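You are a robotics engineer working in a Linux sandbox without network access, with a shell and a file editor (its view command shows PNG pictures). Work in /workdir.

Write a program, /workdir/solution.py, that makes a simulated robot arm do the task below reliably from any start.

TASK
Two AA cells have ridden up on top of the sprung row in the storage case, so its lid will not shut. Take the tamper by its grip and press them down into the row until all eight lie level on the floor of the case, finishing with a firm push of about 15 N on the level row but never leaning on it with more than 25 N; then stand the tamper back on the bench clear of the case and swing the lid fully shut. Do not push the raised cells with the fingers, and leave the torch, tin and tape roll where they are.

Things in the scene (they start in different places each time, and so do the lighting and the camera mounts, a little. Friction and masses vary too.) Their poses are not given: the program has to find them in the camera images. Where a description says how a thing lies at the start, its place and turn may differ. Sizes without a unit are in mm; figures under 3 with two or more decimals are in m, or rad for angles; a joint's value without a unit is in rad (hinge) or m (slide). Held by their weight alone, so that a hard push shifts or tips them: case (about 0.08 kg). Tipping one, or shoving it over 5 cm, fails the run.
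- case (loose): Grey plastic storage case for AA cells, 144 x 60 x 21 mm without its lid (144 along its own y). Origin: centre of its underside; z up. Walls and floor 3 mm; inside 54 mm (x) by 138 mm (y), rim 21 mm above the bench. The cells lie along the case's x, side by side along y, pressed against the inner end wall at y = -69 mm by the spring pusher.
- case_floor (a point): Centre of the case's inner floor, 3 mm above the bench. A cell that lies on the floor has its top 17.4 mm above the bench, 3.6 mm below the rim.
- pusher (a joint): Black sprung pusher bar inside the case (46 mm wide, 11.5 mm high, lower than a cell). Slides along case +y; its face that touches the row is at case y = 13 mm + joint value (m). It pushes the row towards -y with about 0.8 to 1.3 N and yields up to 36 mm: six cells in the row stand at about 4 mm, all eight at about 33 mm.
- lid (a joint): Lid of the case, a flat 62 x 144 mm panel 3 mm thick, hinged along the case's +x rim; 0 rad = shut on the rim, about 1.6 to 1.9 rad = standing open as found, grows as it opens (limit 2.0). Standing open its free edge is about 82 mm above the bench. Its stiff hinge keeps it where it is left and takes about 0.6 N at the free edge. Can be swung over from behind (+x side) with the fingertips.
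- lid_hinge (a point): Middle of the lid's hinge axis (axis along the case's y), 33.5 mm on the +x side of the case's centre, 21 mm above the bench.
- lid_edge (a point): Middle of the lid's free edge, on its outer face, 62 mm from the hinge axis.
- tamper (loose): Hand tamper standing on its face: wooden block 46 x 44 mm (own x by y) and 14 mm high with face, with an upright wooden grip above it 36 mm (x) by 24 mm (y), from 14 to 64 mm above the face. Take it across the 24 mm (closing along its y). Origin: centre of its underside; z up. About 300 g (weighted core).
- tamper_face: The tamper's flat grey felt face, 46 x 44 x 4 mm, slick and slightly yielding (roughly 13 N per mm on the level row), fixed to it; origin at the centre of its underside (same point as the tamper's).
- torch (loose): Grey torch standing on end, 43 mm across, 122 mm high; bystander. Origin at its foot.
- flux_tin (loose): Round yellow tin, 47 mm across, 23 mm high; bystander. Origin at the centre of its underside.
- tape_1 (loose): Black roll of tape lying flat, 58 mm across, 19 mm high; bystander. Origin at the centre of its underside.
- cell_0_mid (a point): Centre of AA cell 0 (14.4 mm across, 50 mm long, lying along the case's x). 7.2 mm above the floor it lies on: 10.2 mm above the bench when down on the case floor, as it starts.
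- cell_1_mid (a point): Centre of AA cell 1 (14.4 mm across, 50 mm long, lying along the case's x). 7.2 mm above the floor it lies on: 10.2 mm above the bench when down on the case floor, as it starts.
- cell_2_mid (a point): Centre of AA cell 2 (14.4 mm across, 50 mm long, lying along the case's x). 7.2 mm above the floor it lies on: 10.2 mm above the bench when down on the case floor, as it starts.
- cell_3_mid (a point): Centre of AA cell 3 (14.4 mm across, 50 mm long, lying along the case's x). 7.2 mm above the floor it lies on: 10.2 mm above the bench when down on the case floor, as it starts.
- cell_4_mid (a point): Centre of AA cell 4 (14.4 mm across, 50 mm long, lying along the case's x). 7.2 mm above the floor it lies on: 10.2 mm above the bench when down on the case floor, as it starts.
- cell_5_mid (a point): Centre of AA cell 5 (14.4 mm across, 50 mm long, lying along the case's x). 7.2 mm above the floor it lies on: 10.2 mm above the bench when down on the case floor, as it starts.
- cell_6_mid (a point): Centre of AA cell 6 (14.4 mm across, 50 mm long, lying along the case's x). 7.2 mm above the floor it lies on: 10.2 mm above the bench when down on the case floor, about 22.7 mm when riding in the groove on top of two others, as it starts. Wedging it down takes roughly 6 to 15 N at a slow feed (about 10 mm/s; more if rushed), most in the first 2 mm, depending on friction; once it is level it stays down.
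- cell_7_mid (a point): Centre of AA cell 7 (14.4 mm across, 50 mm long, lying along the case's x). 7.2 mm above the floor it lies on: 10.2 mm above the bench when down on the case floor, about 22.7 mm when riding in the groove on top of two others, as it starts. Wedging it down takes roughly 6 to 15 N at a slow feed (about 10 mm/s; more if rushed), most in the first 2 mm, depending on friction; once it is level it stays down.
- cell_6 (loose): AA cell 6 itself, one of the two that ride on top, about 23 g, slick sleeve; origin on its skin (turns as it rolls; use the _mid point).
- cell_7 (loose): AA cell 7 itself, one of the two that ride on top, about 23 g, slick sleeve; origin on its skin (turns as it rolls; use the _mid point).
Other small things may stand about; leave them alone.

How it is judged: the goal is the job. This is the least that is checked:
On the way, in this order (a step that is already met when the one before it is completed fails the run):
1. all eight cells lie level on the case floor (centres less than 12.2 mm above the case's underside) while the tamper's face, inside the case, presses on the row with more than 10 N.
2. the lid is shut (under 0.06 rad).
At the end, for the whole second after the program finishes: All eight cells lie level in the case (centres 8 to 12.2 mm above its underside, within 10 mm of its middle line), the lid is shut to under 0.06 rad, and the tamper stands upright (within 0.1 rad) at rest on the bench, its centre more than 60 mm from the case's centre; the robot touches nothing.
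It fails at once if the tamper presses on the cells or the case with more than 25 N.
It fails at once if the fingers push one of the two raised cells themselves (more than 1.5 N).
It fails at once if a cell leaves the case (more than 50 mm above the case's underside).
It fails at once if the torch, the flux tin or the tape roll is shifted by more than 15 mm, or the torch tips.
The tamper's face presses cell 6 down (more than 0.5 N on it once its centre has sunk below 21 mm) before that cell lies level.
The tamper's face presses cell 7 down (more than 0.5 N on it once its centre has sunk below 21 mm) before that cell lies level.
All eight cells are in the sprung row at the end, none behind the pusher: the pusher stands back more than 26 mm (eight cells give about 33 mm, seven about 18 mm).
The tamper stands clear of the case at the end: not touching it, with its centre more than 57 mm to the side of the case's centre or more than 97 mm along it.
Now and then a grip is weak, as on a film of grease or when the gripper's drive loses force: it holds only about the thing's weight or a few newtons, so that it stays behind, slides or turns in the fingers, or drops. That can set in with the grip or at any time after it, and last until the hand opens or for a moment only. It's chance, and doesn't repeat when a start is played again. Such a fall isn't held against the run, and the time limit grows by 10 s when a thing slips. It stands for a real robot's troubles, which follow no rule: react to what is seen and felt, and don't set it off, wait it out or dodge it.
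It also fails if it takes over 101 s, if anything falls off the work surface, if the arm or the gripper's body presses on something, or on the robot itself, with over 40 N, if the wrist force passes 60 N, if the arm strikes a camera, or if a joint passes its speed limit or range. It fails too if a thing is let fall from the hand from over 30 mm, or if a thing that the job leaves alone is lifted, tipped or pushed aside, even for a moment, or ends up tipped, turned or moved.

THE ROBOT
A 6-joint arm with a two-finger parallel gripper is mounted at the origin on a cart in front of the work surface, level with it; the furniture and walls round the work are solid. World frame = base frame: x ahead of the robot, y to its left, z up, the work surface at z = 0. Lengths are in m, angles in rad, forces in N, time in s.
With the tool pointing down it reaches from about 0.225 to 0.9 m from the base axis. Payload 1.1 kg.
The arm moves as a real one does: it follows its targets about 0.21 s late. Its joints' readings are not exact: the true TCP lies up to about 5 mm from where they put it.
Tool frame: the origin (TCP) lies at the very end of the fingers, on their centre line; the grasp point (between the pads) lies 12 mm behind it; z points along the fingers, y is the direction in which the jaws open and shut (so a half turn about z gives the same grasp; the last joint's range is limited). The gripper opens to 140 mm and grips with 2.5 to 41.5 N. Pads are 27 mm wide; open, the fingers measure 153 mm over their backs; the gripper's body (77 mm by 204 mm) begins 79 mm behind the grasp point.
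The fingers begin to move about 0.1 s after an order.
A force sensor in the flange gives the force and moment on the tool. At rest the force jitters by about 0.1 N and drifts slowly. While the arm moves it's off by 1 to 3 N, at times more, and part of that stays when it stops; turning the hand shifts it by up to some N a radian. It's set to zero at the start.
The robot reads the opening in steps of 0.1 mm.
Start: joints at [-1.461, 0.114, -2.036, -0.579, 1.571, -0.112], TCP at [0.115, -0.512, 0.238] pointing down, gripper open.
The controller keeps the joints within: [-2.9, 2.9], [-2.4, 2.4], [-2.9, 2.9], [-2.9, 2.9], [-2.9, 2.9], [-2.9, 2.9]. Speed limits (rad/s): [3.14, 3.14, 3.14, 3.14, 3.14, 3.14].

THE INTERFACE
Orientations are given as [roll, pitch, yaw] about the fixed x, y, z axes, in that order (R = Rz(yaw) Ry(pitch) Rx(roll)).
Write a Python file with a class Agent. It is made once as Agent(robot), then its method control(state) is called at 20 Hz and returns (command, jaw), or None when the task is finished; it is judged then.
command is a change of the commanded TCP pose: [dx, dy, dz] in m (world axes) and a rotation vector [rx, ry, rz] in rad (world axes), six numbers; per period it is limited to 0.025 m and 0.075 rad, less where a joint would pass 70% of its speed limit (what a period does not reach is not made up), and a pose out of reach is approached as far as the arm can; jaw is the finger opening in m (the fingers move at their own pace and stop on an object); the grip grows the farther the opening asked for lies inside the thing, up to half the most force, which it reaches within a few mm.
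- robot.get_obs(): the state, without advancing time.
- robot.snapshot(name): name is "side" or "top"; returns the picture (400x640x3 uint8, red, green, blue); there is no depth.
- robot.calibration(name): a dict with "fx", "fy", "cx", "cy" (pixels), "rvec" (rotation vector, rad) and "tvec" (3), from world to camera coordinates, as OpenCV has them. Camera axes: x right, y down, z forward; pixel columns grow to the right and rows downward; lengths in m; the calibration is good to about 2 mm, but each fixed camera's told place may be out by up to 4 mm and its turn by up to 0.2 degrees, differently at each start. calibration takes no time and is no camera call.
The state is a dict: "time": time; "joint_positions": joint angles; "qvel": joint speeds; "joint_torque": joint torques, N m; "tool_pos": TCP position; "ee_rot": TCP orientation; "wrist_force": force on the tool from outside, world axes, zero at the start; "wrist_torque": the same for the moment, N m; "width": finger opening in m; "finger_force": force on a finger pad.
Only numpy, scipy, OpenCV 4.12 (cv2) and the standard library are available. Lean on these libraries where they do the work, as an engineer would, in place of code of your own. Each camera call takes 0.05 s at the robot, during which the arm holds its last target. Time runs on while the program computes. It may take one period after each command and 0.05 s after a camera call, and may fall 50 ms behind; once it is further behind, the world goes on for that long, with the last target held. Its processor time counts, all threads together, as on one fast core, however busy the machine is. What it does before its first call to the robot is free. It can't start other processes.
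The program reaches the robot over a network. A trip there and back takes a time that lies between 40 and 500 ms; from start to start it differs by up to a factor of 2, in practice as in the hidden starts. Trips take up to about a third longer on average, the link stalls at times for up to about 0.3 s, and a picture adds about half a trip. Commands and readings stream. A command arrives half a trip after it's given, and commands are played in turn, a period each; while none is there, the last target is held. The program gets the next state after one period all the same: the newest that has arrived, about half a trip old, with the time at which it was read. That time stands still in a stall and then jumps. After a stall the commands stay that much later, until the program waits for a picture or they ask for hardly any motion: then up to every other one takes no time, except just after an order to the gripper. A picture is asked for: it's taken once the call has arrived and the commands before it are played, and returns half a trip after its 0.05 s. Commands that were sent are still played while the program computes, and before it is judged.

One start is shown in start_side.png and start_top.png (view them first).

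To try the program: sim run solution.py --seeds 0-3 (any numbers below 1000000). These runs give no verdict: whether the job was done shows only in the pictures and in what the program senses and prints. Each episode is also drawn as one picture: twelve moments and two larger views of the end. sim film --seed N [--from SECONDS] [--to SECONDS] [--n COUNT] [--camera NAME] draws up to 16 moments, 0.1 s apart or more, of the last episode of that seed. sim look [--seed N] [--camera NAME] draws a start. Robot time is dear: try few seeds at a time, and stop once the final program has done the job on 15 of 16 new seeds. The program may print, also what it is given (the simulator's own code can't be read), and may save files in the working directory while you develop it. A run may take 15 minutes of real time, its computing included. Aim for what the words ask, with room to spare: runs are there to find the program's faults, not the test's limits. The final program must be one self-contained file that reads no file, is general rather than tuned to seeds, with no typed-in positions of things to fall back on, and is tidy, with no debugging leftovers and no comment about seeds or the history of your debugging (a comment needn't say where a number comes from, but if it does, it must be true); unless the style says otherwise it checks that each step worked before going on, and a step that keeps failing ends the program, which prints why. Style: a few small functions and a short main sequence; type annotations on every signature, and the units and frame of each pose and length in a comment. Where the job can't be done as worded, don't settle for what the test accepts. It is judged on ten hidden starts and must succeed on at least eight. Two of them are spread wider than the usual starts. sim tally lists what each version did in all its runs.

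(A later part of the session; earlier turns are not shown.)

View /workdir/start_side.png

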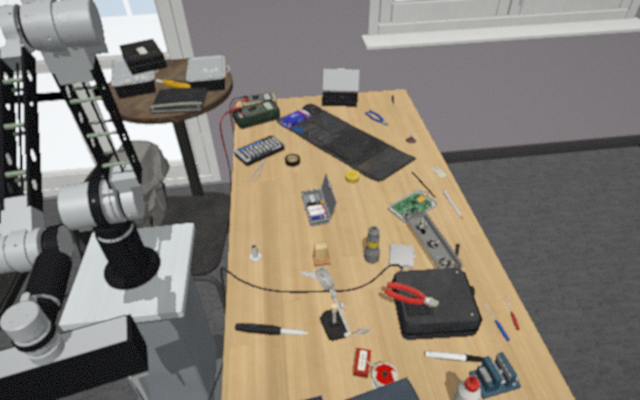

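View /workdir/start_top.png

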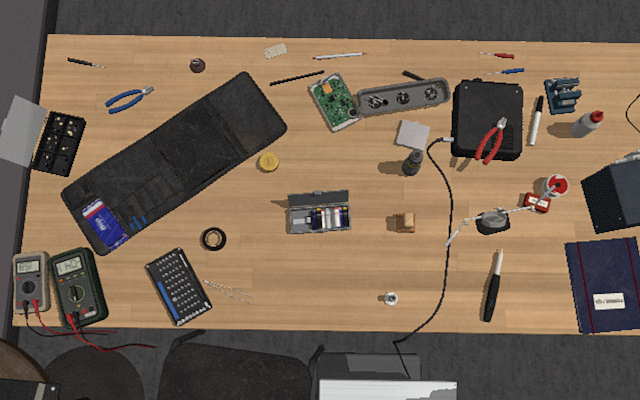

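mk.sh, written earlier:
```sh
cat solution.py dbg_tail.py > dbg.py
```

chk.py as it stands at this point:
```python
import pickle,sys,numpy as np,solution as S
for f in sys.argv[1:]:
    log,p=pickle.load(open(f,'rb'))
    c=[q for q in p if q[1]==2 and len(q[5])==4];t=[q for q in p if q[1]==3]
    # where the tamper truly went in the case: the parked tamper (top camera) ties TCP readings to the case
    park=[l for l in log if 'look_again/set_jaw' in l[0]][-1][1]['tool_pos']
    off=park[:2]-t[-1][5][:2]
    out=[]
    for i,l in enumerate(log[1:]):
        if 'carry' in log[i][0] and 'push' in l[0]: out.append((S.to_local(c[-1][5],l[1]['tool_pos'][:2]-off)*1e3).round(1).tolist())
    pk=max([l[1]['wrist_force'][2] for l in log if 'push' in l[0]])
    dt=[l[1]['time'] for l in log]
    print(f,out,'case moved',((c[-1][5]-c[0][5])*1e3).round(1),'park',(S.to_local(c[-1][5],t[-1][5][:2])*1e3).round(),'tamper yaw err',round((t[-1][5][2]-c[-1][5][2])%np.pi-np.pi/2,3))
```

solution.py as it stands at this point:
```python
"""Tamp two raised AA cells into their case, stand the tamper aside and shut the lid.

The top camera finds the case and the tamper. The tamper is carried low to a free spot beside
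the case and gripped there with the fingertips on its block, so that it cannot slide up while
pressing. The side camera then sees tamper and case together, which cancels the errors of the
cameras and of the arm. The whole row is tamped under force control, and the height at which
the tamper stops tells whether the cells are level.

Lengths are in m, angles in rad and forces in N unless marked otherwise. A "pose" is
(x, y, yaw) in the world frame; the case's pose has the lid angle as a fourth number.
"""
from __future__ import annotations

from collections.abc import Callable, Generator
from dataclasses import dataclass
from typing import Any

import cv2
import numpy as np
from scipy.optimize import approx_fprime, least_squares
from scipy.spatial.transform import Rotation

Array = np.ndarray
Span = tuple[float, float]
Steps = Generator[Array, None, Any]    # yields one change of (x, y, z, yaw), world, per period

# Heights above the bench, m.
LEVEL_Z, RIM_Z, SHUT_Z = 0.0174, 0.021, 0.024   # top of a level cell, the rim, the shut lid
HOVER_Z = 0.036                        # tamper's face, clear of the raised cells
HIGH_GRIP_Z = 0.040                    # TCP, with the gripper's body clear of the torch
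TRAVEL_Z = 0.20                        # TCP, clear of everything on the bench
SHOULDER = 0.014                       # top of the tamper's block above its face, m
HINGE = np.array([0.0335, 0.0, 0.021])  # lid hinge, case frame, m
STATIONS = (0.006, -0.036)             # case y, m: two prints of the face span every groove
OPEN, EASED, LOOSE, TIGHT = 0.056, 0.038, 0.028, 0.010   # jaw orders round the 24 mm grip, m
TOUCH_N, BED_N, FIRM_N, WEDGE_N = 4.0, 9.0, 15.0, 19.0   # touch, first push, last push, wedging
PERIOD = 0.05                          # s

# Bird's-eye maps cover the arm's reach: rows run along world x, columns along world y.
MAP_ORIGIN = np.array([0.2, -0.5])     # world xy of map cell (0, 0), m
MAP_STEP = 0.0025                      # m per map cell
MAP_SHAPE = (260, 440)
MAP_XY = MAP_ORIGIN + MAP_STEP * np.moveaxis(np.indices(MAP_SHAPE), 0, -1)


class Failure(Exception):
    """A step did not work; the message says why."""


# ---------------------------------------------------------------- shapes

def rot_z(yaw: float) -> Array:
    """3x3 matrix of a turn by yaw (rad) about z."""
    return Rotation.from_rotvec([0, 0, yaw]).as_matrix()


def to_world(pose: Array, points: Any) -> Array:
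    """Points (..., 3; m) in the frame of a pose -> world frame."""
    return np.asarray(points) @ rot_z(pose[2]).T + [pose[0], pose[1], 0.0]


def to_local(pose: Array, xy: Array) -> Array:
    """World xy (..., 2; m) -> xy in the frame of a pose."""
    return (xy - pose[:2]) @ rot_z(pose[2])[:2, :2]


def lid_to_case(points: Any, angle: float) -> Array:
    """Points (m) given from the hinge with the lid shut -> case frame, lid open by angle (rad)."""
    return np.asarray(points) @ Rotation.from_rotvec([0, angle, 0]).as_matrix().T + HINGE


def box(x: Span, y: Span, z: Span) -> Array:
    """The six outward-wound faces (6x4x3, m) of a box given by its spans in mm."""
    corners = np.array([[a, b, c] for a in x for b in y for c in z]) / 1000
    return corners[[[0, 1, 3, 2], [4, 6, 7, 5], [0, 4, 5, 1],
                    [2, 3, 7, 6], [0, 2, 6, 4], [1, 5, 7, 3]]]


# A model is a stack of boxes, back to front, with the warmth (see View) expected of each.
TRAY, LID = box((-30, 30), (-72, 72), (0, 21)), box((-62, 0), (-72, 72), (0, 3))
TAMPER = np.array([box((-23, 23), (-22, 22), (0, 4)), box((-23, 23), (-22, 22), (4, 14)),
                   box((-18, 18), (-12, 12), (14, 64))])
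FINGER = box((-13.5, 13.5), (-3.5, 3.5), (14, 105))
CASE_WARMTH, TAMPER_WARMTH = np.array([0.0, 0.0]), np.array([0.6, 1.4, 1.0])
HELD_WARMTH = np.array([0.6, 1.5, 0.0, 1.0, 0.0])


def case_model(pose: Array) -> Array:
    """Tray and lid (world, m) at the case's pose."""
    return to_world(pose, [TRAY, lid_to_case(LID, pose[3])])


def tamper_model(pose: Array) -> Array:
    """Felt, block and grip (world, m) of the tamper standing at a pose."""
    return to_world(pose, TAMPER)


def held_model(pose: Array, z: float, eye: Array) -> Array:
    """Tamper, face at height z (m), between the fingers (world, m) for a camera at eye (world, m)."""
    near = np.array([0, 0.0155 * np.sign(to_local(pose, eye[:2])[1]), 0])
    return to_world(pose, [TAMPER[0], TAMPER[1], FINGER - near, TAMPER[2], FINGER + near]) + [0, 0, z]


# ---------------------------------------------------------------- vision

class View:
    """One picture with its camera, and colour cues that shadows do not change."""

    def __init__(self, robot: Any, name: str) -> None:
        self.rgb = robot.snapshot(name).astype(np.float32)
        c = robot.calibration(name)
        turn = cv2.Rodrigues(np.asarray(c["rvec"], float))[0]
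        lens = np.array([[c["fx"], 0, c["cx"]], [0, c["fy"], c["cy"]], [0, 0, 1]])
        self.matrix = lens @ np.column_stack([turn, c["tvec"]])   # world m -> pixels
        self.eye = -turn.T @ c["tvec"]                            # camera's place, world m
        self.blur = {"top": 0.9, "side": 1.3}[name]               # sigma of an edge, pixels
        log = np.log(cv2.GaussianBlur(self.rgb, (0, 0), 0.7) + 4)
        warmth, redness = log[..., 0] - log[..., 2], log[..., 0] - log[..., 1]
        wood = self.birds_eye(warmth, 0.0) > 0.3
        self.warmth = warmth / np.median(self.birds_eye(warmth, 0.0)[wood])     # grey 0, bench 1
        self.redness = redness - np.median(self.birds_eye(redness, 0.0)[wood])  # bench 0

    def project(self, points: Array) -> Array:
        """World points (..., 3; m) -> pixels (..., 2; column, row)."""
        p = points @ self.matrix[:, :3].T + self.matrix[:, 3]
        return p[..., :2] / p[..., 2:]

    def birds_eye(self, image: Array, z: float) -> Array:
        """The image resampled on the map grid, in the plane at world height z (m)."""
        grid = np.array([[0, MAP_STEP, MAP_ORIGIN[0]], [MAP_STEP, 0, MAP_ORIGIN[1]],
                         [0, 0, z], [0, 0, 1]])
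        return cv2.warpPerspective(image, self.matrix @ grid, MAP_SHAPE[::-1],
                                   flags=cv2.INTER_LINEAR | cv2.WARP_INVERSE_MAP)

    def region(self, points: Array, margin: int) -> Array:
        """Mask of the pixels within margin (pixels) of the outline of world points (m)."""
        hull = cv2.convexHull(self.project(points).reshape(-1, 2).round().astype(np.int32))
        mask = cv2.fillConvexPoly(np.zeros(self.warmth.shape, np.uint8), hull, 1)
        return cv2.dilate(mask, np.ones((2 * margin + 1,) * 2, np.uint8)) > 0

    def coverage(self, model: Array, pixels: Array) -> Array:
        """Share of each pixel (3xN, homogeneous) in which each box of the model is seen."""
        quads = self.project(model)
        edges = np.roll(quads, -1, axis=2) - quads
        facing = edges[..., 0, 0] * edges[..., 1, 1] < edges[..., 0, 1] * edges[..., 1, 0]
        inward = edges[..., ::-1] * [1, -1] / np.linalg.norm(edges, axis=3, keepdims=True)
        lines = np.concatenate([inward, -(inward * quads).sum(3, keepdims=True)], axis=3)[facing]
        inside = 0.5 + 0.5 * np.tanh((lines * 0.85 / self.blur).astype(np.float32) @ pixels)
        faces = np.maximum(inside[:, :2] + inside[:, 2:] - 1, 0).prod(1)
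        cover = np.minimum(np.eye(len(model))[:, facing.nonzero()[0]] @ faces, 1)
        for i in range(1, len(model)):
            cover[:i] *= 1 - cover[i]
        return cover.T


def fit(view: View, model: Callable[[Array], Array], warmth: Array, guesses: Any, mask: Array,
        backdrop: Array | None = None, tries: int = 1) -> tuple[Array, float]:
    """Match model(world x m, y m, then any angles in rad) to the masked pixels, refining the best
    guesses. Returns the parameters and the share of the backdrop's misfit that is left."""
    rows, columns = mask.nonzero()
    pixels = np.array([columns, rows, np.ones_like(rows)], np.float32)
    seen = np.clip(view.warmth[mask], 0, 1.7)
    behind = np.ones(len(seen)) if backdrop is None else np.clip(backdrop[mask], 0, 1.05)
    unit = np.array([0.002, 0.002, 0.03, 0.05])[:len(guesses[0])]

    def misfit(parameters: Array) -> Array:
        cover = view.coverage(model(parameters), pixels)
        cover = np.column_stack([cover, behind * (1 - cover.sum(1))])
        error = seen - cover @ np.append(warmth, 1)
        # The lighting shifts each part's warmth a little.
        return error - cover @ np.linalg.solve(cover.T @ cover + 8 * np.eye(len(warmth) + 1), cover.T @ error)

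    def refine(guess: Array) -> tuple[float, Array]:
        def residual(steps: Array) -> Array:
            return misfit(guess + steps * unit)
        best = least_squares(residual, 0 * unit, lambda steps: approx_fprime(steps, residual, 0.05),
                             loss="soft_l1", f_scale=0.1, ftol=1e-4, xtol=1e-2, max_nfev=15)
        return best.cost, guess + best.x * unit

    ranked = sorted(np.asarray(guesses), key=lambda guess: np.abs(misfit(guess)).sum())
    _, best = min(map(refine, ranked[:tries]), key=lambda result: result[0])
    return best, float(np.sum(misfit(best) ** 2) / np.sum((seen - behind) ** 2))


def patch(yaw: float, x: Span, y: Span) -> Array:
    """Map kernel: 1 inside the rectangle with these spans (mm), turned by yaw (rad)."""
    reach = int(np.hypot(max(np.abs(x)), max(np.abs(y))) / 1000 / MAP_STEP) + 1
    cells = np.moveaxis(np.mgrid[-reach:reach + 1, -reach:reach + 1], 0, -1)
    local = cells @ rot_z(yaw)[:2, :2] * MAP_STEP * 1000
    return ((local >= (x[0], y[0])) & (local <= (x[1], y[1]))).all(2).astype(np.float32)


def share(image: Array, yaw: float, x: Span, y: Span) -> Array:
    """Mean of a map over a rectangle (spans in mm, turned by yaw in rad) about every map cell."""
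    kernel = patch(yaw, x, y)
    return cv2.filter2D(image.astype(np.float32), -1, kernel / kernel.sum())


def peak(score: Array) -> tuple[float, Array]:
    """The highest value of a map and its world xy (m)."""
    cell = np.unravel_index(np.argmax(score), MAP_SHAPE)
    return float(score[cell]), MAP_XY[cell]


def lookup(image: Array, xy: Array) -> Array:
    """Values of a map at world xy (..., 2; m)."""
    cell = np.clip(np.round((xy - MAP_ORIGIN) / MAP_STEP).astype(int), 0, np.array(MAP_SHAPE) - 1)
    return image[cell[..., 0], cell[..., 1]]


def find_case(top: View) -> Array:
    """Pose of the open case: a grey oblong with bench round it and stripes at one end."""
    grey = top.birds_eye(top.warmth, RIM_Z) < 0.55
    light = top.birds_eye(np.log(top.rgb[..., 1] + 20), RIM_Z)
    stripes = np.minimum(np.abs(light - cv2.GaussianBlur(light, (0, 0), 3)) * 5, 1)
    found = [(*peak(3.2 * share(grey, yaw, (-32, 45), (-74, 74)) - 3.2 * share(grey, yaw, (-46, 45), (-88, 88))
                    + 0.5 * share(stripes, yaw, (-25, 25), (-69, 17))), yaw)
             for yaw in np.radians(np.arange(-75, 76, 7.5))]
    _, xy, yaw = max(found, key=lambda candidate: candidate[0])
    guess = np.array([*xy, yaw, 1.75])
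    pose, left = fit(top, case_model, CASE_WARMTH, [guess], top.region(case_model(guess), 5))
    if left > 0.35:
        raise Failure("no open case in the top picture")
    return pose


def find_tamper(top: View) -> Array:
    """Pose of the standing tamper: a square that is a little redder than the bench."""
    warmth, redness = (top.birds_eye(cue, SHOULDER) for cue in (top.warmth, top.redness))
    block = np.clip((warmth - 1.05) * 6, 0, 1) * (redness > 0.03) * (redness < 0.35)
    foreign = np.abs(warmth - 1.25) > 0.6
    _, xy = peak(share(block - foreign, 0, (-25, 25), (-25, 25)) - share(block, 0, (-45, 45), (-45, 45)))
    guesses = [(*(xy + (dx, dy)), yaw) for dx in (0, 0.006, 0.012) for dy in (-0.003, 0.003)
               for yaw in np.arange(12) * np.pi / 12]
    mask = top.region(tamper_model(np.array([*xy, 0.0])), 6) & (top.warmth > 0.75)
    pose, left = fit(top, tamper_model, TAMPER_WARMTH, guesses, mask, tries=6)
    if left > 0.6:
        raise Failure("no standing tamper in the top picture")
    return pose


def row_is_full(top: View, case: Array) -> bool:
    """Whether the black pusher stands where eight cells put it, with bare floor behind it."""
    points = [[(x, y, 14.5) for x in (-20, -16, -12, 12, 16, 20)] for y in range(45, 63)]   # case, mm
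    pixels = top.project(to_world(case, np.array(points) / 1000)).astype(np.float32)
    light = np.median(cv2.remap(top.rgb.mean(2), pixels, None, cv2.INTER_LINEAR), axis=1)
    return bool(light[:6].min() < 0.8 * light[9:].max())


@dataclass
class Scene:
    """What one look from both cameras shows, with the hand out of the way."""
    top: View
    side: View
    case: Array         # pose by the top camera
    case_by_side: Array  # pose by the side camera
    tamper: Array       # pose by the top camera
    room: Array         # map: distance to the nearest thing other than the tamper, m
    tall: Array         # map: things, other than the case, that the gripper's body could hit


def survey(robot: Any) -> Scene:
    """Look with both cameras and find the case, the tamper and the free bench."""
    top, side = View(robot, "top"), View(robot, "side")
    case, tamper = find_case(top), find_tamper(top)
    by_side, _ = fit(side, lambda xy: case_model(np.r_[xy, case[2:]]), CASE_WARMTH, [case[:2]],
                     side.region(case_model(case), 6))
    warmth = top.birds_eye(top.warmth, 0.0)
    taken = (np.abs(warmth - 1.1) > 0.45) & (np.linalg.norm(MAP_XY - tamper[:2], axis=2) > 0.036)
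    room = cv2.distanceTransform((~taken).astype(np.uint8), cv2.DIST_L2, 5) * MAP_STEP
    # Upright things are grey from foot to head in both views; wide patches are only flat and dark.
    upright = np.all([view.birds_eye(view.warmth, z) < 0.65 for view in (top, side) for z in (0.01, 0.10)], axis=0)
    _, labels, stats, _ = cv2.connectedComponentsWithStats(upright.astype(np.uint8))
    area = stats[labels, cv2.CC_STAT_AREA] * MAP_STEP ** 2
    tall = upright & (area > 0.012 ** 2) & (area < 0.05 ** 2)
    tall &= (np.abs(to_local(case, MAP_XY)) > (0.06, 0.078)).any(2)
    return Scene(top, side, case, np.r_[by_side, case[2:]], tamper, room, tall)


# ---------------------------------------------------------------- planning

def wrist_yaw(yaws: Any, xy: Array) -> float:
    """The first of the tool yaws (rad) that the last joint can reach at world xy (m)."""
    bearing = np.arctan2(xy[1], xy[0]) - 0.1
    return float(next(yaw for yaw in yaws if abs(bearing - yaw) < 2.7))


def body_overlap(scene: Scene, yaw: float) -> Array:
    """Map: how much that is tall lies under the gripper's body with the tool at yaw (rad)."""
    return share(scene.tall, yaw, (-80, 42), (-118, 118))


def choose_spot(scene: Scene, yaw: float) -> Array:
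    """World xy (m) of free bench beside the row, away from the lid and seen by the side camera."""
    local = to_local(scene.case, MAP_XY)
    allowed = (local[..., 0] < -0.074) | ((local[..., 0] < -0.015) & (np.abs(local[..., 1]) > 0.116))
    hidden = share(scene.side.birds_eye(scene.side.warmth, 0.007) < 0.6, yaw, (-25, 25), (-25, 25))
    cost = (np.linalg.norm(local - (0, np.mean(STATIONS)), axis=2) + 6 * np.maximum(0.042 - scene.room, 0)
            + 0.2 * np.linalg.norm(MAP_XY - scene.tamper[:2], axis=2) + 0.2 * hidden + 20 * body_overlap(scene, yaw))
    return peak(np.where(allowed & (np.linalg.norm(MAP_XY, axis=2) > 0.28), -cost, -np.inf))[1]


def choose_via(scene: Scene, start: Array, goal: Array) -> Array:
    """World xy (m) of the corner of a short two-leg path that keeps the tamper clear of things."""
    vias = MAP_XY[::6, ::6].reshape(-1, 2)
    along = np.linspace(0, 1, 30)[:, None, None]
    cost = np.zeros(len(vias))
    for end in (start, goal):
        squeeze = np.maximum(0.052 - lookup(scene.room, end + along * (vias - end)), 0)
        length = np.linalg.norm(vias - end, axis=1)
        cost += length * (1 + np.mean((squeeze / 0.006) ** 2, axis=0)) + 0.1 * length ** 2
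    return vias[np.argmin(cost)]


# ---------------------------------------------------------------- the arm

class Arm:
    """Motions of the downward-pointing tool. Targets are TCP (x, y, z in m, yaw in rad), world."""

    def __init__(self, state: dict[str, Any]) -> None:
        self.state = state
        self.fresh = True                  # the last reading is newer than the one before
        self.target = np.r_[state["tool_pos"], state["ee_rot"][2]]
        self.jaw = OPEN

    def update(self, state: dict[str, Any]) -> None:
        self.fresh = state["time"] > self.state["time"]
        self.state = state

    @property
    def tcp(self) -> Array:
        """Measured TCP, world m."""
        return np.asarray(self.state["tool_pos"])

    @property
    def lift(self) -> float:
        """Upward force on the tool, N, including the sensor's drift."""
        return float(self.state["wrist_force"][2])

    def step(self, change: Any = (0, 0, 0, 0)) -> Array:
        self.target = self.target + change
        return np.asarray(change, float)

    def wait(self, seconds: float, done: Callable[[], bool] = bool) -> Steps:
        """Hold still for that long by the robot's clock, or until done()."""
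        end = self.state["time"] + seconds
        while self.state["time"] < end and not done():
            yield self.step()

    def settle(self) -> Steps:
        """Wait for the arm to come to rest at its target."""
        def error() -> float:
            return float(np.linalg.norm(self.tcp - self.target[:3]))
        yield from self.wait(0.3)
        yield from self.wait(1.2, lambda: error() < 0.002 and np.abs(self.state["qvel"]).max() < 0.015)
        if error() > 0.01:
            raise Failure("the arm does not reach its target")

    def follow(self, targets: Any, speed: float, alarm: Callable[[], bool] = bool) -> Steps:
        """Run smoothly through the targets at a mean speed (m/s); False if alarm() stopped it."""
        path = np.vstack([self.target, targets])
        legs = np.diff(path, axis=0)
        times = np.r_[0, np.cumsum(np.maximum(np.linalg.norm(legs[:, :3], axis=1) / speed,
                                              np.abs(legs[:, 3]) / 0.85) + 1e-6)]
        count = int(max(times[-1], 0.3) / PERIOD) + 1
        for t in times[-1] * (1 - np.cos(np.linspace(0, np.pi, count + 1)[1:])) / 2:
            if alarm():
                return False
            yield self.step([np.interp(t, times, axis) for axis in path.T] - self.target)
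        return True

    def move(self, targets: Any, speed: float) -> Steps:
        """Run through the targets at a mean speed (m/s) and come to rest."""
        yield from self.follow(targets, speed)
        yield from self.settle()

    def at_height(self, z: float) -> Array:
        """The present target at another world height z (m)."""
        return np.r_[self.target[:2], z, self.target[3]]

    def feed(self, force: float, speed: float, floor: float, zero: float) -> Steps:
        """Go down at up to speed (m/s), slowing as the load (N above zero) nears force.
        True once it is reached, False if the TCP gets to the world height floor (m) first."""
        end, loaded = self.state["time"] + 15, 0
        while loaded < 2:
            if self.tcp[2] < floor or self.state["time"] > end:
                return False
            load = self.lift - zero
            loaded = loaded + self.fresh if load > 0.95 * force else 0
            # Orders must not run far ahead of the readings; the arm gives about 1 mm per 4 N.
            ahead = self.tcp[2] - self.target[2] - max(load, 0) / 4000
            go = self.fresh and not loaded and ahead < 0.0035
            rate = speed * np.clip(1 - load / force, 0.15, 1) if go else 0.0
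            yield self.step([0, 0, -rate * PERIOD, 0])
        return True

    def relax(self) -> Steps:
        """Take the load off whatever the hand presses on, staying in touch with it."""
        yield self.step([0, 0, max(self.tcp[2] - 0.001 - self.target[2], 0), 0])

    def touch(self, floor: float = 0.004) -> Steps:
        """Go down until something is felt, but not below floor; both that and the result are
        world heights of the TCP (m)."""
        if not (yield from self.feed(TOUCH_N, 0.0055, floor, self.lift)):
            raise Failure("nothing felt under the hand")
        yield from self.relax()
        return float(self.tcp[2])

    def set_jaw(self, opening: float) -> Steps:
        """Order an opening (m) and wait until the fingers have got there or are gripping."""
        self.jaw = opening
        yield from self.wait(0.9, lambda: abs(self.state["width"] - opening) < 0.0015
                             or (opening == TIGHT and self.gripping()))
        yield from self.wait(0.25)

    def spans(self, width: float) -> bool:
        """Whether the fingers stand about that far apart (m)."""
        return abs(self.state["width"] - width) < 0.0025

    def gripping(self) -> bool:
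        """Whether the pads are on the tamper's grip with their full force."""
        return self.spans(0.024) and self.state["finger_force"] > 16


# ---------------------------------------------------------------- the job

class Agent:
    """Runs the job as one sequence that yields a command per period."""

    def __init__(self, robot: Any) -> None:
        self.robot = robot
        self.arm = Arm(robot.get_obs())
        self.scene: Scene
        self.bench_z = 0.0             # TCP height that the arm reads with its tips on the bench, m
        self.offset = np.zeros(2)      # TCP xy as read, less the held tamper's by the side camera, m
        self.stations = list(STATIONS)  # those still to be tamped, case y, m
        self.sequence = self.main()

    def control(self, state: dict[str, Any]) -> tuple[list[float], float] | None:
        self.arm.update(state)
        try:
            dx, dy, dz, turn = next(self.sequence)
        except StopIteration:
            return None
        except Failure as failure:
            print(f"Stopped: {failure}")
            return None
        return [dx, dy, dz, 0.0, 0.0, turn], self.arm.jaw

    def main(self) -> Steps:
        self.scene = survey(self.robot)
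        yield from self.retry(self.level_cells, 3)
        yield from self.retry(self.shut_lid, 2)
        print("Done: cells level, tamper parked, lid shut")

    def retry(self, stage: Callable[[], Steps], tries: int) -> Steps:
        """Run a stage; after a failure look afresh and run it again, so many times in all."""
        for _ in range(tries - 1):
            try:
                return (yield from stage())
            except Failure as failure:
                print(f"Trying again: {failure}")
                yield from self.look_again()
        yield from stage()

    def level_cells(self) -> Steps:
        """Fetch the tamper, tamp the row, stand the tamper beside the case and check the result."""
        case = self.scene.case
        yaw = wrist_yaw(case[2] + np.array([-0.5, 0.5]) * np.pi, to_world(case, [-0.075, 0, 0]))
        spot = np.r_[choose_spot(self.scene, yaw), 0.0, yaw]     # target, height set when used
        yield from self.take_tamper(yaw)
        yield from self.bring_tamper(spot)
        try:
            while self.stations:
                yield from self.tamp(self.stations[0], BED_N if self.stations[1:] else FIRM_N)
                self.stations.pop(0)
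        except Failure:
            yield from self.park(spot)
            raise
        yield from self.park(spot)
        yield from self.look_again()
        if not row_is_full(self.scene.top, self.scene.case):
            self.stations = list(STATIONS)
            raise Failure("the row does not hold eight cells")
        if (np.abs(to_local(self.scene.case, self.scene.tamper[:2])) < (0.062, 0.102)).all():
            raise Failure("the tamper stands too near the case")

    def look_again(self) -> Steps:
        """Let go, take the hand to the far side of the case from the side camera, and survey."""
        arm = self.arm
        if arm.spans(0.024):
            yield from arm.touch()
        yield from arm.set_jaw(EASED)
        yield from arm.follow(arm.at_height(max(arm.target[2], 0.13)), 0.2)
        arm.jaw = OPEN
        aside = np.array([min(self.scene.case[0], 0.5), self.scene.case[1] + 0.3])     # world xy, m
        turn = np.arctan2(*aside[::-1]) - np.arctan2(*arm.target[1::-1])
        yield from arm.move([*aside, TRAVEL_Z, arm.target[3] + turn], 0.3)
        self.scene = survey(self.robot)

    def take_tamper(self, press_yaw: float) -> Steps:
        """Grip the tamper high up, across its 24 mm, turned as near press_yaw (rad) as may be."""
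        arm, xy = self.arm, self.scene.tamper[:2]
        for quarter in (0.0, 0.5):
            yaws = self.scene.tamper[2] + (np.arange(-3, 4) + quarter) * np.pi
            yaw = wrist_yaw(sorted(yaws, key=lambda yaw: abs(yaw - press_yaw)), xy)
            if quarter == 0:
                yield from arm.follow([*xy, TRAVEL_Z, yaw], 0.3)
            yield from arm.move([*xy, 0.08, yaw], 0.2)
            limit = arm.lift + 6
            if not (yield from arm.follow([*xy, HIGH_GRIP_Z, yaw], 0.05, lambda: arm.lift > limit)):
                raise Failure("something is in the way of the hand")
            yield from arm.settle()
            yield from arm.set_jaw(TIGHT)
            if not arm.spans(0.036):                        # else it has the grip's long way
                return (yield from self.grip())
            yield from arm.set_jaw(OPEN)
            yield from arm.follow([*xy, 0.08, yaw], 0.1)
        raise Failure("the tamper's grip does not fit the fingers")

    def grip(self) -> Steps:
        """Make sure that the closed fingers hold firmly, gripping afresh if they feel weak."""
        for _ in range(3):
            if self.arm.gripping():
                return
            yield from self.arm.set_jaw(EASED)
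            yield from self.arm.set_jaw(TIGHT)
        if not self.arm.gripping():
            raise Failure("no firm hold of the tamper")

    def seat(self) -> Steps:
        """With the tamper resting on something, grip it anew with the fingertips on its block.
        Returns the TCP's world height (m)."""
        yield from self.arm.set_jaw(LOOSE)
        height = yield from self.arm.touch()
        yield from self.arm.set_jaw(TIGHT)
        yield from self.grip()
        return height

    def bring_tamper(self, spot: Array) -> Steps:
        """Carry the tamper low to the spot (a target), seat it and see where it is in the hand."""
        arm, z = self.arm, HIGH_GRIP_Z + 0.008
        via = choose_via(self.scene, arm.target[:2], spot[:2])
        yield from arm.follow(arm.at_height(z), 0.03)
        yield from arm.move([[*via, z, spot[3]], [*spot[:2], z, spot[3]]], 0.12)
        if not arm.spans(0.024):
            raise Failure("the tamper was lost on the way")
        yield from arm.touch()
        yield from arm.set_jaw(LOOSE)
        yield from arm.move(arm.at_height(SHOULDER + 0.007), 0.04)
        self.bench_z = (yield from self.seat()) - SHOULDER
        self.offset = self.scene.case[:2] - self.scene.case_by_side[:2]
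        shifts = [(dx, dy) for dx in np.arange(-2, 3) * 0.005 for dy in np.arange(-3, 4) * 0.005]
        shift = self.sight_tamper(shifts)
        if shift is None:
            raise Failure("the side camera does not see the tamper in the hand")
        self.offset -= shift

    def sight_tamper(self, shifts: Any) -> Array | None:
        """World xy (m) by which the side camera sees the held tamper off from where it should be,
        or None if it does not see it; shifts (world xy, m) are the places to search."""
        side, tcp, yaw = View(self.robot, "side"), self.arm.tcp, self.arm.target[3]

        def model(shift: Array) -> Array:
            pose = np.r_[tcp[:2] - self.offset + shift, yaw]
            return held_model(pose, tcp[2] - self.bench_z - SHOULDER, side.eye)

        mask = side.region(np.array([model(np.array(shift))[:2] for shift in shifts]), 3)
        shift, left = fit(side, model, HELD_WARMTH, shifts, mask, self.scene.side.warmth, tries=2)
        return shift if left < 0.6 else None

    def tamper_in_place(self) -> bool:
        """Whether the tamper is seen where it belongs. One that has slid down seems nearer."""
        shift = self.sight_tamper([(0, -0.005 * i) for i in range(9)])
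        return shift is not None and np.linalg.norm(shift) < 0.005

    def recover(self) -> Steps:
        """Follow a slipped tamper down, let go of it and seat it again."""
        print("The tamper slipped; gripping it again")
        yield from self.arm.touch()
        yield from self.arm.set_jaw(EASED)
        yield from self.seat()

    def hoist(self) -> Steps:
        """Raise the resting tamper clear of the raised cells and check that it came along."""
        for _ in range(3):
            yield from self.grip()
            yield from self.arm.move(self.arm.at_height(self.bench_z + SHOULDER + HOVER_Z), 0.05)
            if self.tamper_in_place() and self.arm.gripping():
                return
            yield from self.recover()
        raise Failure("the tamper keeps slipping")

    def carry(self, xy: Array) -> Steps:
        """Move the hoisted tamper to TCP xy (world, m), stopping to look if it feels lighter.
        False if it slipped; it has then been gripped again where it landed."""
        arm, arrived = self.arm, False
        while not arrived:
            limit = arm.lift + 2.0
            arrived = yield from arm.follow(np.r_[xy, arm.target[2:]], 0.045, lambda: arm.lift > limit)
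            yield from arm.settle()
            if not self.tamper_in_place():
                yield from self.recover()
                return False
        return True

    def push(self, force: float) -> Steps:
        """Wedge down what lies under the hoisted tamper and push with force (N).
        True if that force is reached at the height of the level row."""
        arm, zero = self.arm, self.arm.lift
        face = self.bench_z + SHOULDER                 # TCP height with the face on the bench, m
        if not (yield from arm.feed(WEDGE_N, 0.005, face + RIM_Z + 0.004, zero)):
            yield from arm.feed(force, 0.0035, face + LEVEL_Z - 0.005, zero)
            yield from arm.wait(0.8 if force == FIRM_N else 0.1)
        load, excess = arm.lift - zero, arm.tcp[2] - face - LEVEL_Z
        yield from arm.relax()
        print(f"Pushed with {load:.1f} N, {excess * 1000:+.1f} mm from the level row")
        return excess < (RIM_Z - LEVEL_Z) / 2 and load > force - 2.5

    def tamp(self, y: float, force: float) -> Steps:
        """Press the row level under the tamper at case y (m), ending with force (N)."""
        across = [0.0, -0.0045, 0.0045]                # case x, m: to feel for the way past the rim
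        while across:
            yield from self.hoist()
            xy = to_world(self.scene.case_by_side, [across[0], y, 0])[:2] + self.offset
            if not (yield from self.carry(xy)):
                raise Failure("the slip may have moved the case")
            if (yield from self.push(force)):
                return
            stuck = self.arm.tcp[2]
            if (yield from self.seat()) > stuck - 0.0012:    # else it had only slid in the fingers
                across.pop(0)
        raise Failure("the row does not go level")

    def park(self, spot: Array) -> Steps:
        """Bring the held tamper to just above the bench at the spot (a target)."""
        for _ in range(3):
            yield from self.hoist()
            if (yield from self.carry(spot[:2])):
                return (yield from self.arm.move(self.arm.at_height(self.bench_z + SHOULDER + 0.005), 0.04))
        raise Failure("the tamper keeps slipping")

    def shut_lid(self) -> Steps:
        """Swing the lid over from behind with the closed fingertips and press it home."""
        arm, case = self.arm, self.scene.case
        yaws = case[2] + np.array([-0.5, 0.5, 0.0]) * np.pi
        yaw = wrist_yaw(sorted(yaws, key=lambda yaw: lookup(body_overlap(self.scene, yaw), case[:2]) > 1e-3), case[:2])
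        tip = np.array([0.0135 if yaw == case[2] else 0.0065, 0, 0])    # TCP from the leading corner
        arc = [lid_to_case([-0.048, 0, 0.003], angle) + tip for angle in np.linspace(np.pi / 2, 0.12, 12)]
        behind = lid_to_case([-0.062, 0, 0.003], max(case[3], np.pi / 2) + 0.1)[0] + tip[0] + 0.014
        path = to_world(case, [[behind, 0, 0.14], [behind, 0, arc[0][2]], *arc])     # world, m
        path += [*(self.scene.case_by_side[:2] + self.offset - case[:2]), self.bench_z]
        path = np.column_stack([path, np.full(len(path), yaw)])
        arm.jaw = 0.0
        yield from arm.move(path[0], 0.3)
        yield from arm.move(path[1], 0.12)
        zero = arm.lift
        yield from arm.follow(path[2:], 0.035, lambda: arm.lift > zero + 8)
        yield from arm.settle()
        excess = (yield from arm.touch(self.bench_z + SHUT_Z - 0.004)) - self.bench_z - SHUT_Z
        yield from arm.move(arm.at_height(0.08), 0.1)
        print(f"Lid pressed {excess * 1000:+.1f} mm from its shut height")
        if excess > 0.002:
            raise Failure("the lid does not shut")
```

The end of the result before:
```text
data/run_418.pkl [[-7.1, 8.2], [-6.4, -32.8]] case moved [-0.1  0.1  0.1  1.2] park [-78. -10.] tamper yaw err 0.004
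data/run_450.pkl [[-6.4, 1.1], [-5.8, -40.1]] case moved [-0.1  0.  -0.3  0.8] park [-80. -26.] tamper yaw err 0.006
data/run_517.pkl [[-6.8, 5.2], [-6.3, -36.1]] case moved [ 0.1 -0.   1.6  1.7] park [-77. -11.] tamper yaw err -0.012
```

```bash
cd /workdir; python - <<'E'
s=open('solution.py').read()
def rep(a,b):
    global s
    assert s.count(a)==1,a
    s=s.replace(a,b)
rep('''    def spans(self''','''    def set_down(self) -> Steps:
        """Lower the held thing until it rests and ease the fingers open, their tips not dragging it."""
        yield from self.touch()
        yield self.step([0, 0, 0.0017, 0])
        yield from self.wait(0.35)
        yield from self.set_jaw(EASED)

    def spans(self''')
rep('''            yield from arm.touch()
        yield from arm.set_jaw(EASED)
''','''            yield from arm.set_down()
''')
rep('''        yield from self.arm.touch()
        yield from self.arm.set_jaw(EASED)
''','''        yield from self.arm.set_down()
''')
rep('''            yield from self.arm.set_jaw(EASED)
            yield from self.arm.set_jaw(TIGHT)
''','''            print("The grip feels weak; gripping afresh")
            yield from self.arm.let_go()
            yield from self.arm.set_jaw(TIGHT)
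''')
rep('''    def set_down(self) -> Steps:
        """Lower the held thing until it rests and ease the fingers open, their tips not dragging it."""
        yield from self.touch()
        yield self.step([0, 0, 0.0017, 0])
        yield from self.wait(0.35)
        yield from self.set_jaw(EASED)
''','''    def let_go(self) -> Steps:
        """Ease the fingers open round a resting thing, first unloading their tips so as not to drag it."""
        yield self.step([0, 0, 0.0017, 0])
        yield from self.wait(0.35)
        yield from self.set_jaw(EASED)
        yield self.step([0, 0, -0.0017, 0])
''')
rep("            yield from arm.set_down()\n","            yield from arm.touch()\n        yield from arm.let_go()\n")
rep("        yield from self.arm.set_down()\n","        yield from self.arm.touch()\n        yield from self.arm.let_go()\n")
rep("        yield self.step([0, 0, -0.0017, 0])\n","")
rep('''            yield from self.arm.let_go()
            yield from self.arm.set_jaw(TIGHT)
''','''            target = self.arm.target
            yield from self.arm.let_go()
            yield from self.arm.set_jaw(LOOSE)
            yield from self.arm.follow(target, 0.01)
            yield from self.arm.set_jaw(TIGHT)
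''')
open('solution.py','w').write(s)
E
sed -i "s#look_again/set_jaw#look_again/let_go#" chk.py
sh mk.sh; rm data/run_*; sim run dbg.py --seeds 11-14 | grep -v picture; python chk.py data/run_*
```

```text
seed 11: ran (62.52 s, 0.9 s of it while the program computed)
  peaks (forces smoothed over 0.04 s; joint_speed as a share of its limit): {'wrist_N': 18.86, 'joint_speed': 0.37}
  printed:
    0.0 fit2 [382.5, 276.9, -382.2, 1683.7] 0.1
    0.0 fit3 [503.5, -34.6, 2461.2] 0.03
    0.0 fit2 [388.1, 283.5] 0.1
    18.3 fit5 [-5.0, 1.7] 0.06
    20.0 fit5 [0.0, 1.5] 0.07
    22.8 fit5 [0.9, 3.6] 0.05
    Pushed with 11.7 N, -0.6 mm from the level row
    30.1 fit5 [0.5, 3.4] 0.06
    31.9 fit5 [0.9, -0.3] 0.13
    Pushed with 16.0 N, -0.6 mm from the level row
    40.5 fit5 [1.5, -0.4] 0.13
    43.0 fit5 [-0.5, 1.1] 0.06
    50.2 fit2 [382.5, 277.0, -382.3, 1683.5] 0.11
    50.2 fit3 [297.2, 277.9, 1190.1] 0.04
    50.2 fit2 [388.3, 283.4] 0.05
    Lid pressed -0.5 mm from its shut height
    Done: cells level, tamper parked, lid shut
    bench_z -1.0 offset [-0.6 -8.3]
seed 12: ran (60.68 s, 0.87 s of it while the program computed)
  peaks (forces smoothed over 0.04 s; joint_speed as a share of its limit): {'wrist_N': 11.93, 'joint_speed': 0.65}
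  printed:
    0.0 fit2 [476.0, 330.5, -262.5, 1724.1] 0.08
    0.0 fit3 [516.5, 43.9, 457.9] 0.06
    0.0 fit2 [470.0, 332.7] 0.13
    17.4 fit5 [2.4, 3.3] 0.16
    18.9 fit5 [-0.1, 0.6] 0.18
    21.2 fit5 [0.2, 1.8] 0.06
    Pushed with 10.4 N, -0.6 mm from the level row
    28.5 fit5 [0.2, 2.6] 0.08
    30.2 fit5 [1.2, -0.7] 0.08
    Pushed with 14.8 N, -0.6 mm from the level row
    40.0 fit5 [1.4, 0.0] 0.13
    42.3 fit5 [-0.7, 0.8] 0.17
    49.0 fit2 [476.0, 330.4, -262.5, 1723.3] 0.09
    49.0 fit3 [397.5, 326.9, 1297.6] 0.04
    49.0 fit2 [470.3, 332.7] 0.14
    Lid pressed -0.5 mm from its shut height
    Done: cells level, tamper parked, lid shut
    bench_z -1.4 offset [ 3.6 -5.5]
seed 13: ran (62.5 s, 0.92 s of it while the program computed)
  peaks (forces smoothed over 0.04 s; joint_speed as a share of its limit): {'wrist_N': 13.8, 'joint_speed': 0.35}
  printed:
    0.0 fit2 [557.4, 194.9, -192.4, 1739.0] 0.09
    0.0 fit3 [465.4, -40.9, 2014.8] 0.06
    0.0 fit2 [551.8, 199.5] 0.1
    16.9 fit5 [5.5, 5.6] 0.14
    18.6 fit5 [0.4, 0.0] 0.15
    21.1 fit5 [1.0, 0.5] 0.06
    Pushed with 10.6 N, -0.6 mm from the level row
    29.2 fit5 [1.1, 1.9] 0.07
    30.9 fit5 [0.6, 0.6] 0.05
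    Pushed with 14.9 N, -0.6 mm from the level row
    40.8 fit5 [1.0, 2.1] 0.1
    43.3 fit5 [-0.2, -0.2] 0.16
    50.1 fit2 [557.4, 195.0, -192.1, 1738.9] 0.11
    50.1 fit3 [483.8, 189.3, 1373.0] 0.07
    50.1 fit2 [551.8, 199.3] 0.12
    Lid pressed -0.5 mm from its shut height
    Done: cells level, tamper parked, lid shut
    bench_z -1.4 offset [  0.1 -10.2]
seed 14: ran (60.28 s, 0.92 s of it while the program computed)
  peaks (forces smoothed over 0.04 s; joint_speed as a share of its limit): {'wrist_N': 12.8, 'joint_speed': 0.45}
  printed:
    0.0 fit2 [622.7, 120.9, 290.3, 1650.3] 0.07
    0.0 fit3 [488.2, 9.0, 2619.5] 0.07
    0.0 fit2 [622.8, 112.1] 0.12
    15.4 fit5 [-1.2, 9.7] 0.09
    17.0 fit5 [0.1, -0.8] 0.13
    19.4 fit5 [0.3, 1.3] 0.09
    Pushed with 8.9 N, -0.5 mm from the level row
    27.0 fit5 [0.1, 1.1] 0.09
    28.6 fit5 [0.4, 0.2] 0.09
    Pushed with 15.2 N, -0.7 mm from the level row
    39.6 fit5 [0.5, 0.5] 0.1
    41.9 fit5 [-0.3, -1.0] 0.13
    48.6 fit2 [622.7, 120.9, 290.7, 1650.6] 0.09
    48.6 fit3 [559.1, 85.1, 1867.6] 0.09
    48.6 fit2 [622.9, 112.3] 0.13
    Lid pressed -0.5 mm from its shut height
    Done: cells level, tamper parked, lid shut
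    bench_z -1.5 offset [ 1.2 -1. ]
4 run
data/run_382.pkl [[-0.5, 4.3], [0.3, -36.5]] case moved [ 0.   0.  -0.  -0.2] park [-79. -31.] tamper yaw err 0.002
data/run_476.pkl [[-2.6, 3.8], [-1.9, -37.2]] case moved [ 0.  -0.   0.  -0.7] park [-75. -24.] tamper yaw err -0.011
data/run_557.pkl [[-1.9, 4.0], [-1.3, -37.1]] case moved [ 0.   0.1  0.3 -0.1] park [-71. -20.] tamper yaw err -0.006
data/run_622.pkl [[0.7, 0.6], [1.3, -40.6]] case moved [-0.   0.   0.4  0.3] park [-71. -16.] tamper yaw err 0.006
```

```bash
cd /workdir; sed -i 's/np.linalg.norm(shift) < 0.005/np.linalg.norm(shift) < 0.006/' solution.py; cat > inj_tail.py <<'E'

_B=Agent
class Agent(_B):
    todo=None;slack=False;cnt=0;n=0;was=False
    def control(s,st):
        if s.slack: st=dict(st,finger_force=21.0)
        r=super().control(st)
        if r is None: return r
        if s.todo is None: s.todo=list(PLAN)
        if s.slack and r[1]>0.035: s.slack=False
        if s.todo:
            tag,occ,ticks=s.todo[0];now=tag in LOG[-1][0]
            if now and not s.was: s.cnt+=1;s.n=0
            s.was=now;s.n+=now
            if now and s.cnt==occ and s.n==ticks: s.slack=True;s.todo.pop(0);s.cnt=0;print('INJECT',tag,round(st['time'],1))
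        return r[0],(max(r[1],0.0243) if s.slack else r[1])
E
sh mk.sh; inj(){ (cat dbg.py; echo "PLAN=$2"; cat inj_tail.py) > inj$1.py; sim run inj$1.py --seeds $1; }; rm data/run_*
inj 20 "[('bring_tamper/move/follow',1,15),('tamp/hoist/move/follow',2,2)]"; inj 21 "[('tamp/carry/follow',1,14)]"; inj 22 "[('tamp/carry/follow',2,6)]"
```

```text
seed 20: ran (26.01 s, 0.47 s of it while the program computed)
  peaks (forces smoothed over 0.04 s; joint_speed as a share of its limit): {'wrist_N': 4.3, 'joint_speed': 0.46}
  printed:
    0.0 fit2 [582.7, 237.5, 14.6, 1661.3] 0.07
    0.0 fit3 [491.6, -85.7, 1622.0] 0.21
    0.0 fit2 [584.9, 236.0] 0.15
    INJECT bring_tamper/move/follow 13.5
    Trying again: nothing felt under the hand
    Stopped: nothing felt under the hand
    bench_z 0.0 offset [0. 0.]
seed 20 drawn, picture: /workdir/pics/film_43_20.png
1 run
seed 21: stopped at 101.01 s: out of time (101.01 s, 0.89 s of it while the program computed)
  peaks (forces smoothed over 0.04 s; joint_speed as a share of its limit): {'wrist_N': 15.83, 'joint_speed': 0.52}
  printed:
    0.0 fit2 [567.1, 129.6, -328.6, 1633.5] 0.13
    0.0 fit3 [464.5, -54.2, 1113.1] 0.08
    0.0 fit2 [559.0, 125.4] 0.09
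    16.1 fit5 [5.0, 3.7] 0.13
    17.7 fit5 [0.3, -0.1] 0.19
    INJECT tamp/carry/follow 18.6
    19.6 fit5 [-3.5, -16.5] 0.21
    The tamper slipped; gripping it again
    27.8 fit5 [-0.9, -0.2] 0.21
    29.7 fit5 [-0.5, -1.5] 0.22
    Trying again: the slip may have moved the case
    36.3 fit2 [574.0, 128.6, -343.5, 1631.0] 0.11
    36.3 fit3 [489.7, 126.9, 1253.3] 0.07
    36.3 fit2 [565.7, 124.7] 0.07
    The grip feels weak; gripping afresh
    The grip feels weak; gripping afresh
    55.4 fit5 [5.3, 2.4] 0.14
    57.0 fit5 [-0.2, -1.0] 0.21
    59.4 fit5 [-1.2, 0.3] 0.07
    Pushed with 9.6 N, +2.0 mm from the level row
    70.2 fit5 [-0.9, 1.4] 0.14
    71.2 fit5 [-1.6, 1.7] 0.13
    Pushed with 9.7 N, +3.6 mm from the level row
    78.8 fit5 [-0.8, 1.7] 0.12
    79.7 fit5 [-0.7, 0.8] 0.13
    Pushed with 8.6 N, +5.4 mm from the level row
    87.1 fit5 [-2.0, -2.5] 0.13
    88.0 fit5 [-1.9, -2.1] 0.13
    Pushed with 8.9 N, +0.6 mm from the level row
    95.1 fit5 [-1.7, -2.2] 0.14
    96.7 fit5 [-2.5, -3.6] 0.12
seed 21 drawn, picture: /workdir/pics/film_44_21.png
1 run
seed 22: stopped at 101.01 s: out of time (101.01 s, 0.89 s of it while the program computed)
  peaks (forces smoothed over 0.04 s; joint_speed as a share of its limit): {'wrist_N': 19.77, 'joint_speed': 0.59}
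  printed:
    0.0 fit2 [449.3, 198.6, 118.5, 1598.1] 0.09
    0.0 fit3 [572.5, -71.3, 611.5] 0.13
    0.0 fit2 [447.1, 206.6] 0.11
    The grip feels weak; gripping afresh
    19.6 fit5 [0.7, -2.5] 0.09
    21.2 fit5 [0.0, 0.7] 0.09
    23.8 fit5 [0.6, 1.2] 0.07
    Pushed with 12.0 N, -0.7 mm from the level row
    31.1 fit5 [0.6, 1.0] 0.08
    INJECT tamp/carry/follow 31.6
    32.4 fit5 [0.5, -8.6] 0.06
    The tamper slipped; gripping it again
    41.9 fit5 [0.6, 16.0] 0.11
    The tamper slipped; gripping it again
    51.3 fit5 [0.5, 16.6] 0.11
    The tamper slipped; gripping it again
    61.0 fit5 [0.6, 16.5] 0.11
    The tamper slipped; gripping it again
    Trying again: the tamper keeps slipping
    73.5 fit2 [821.4, 136.7, -1061.1, 1631.1] 0.26
    73.5 fit3 [451.6, 194.2, 1657.4] 0.32
    73.5 fit2 [832.9, 133.8] 0.34
    95.9 fit5 [-11.4, 9.4] 0.13
    97.3 fit5 [0.4, 0.2] 0.11
    99.9 fit5 [1.7, -1.4] 0.11
seed 22 drawn, picture: /workdir/pics/film_45_22.png
1 run
```

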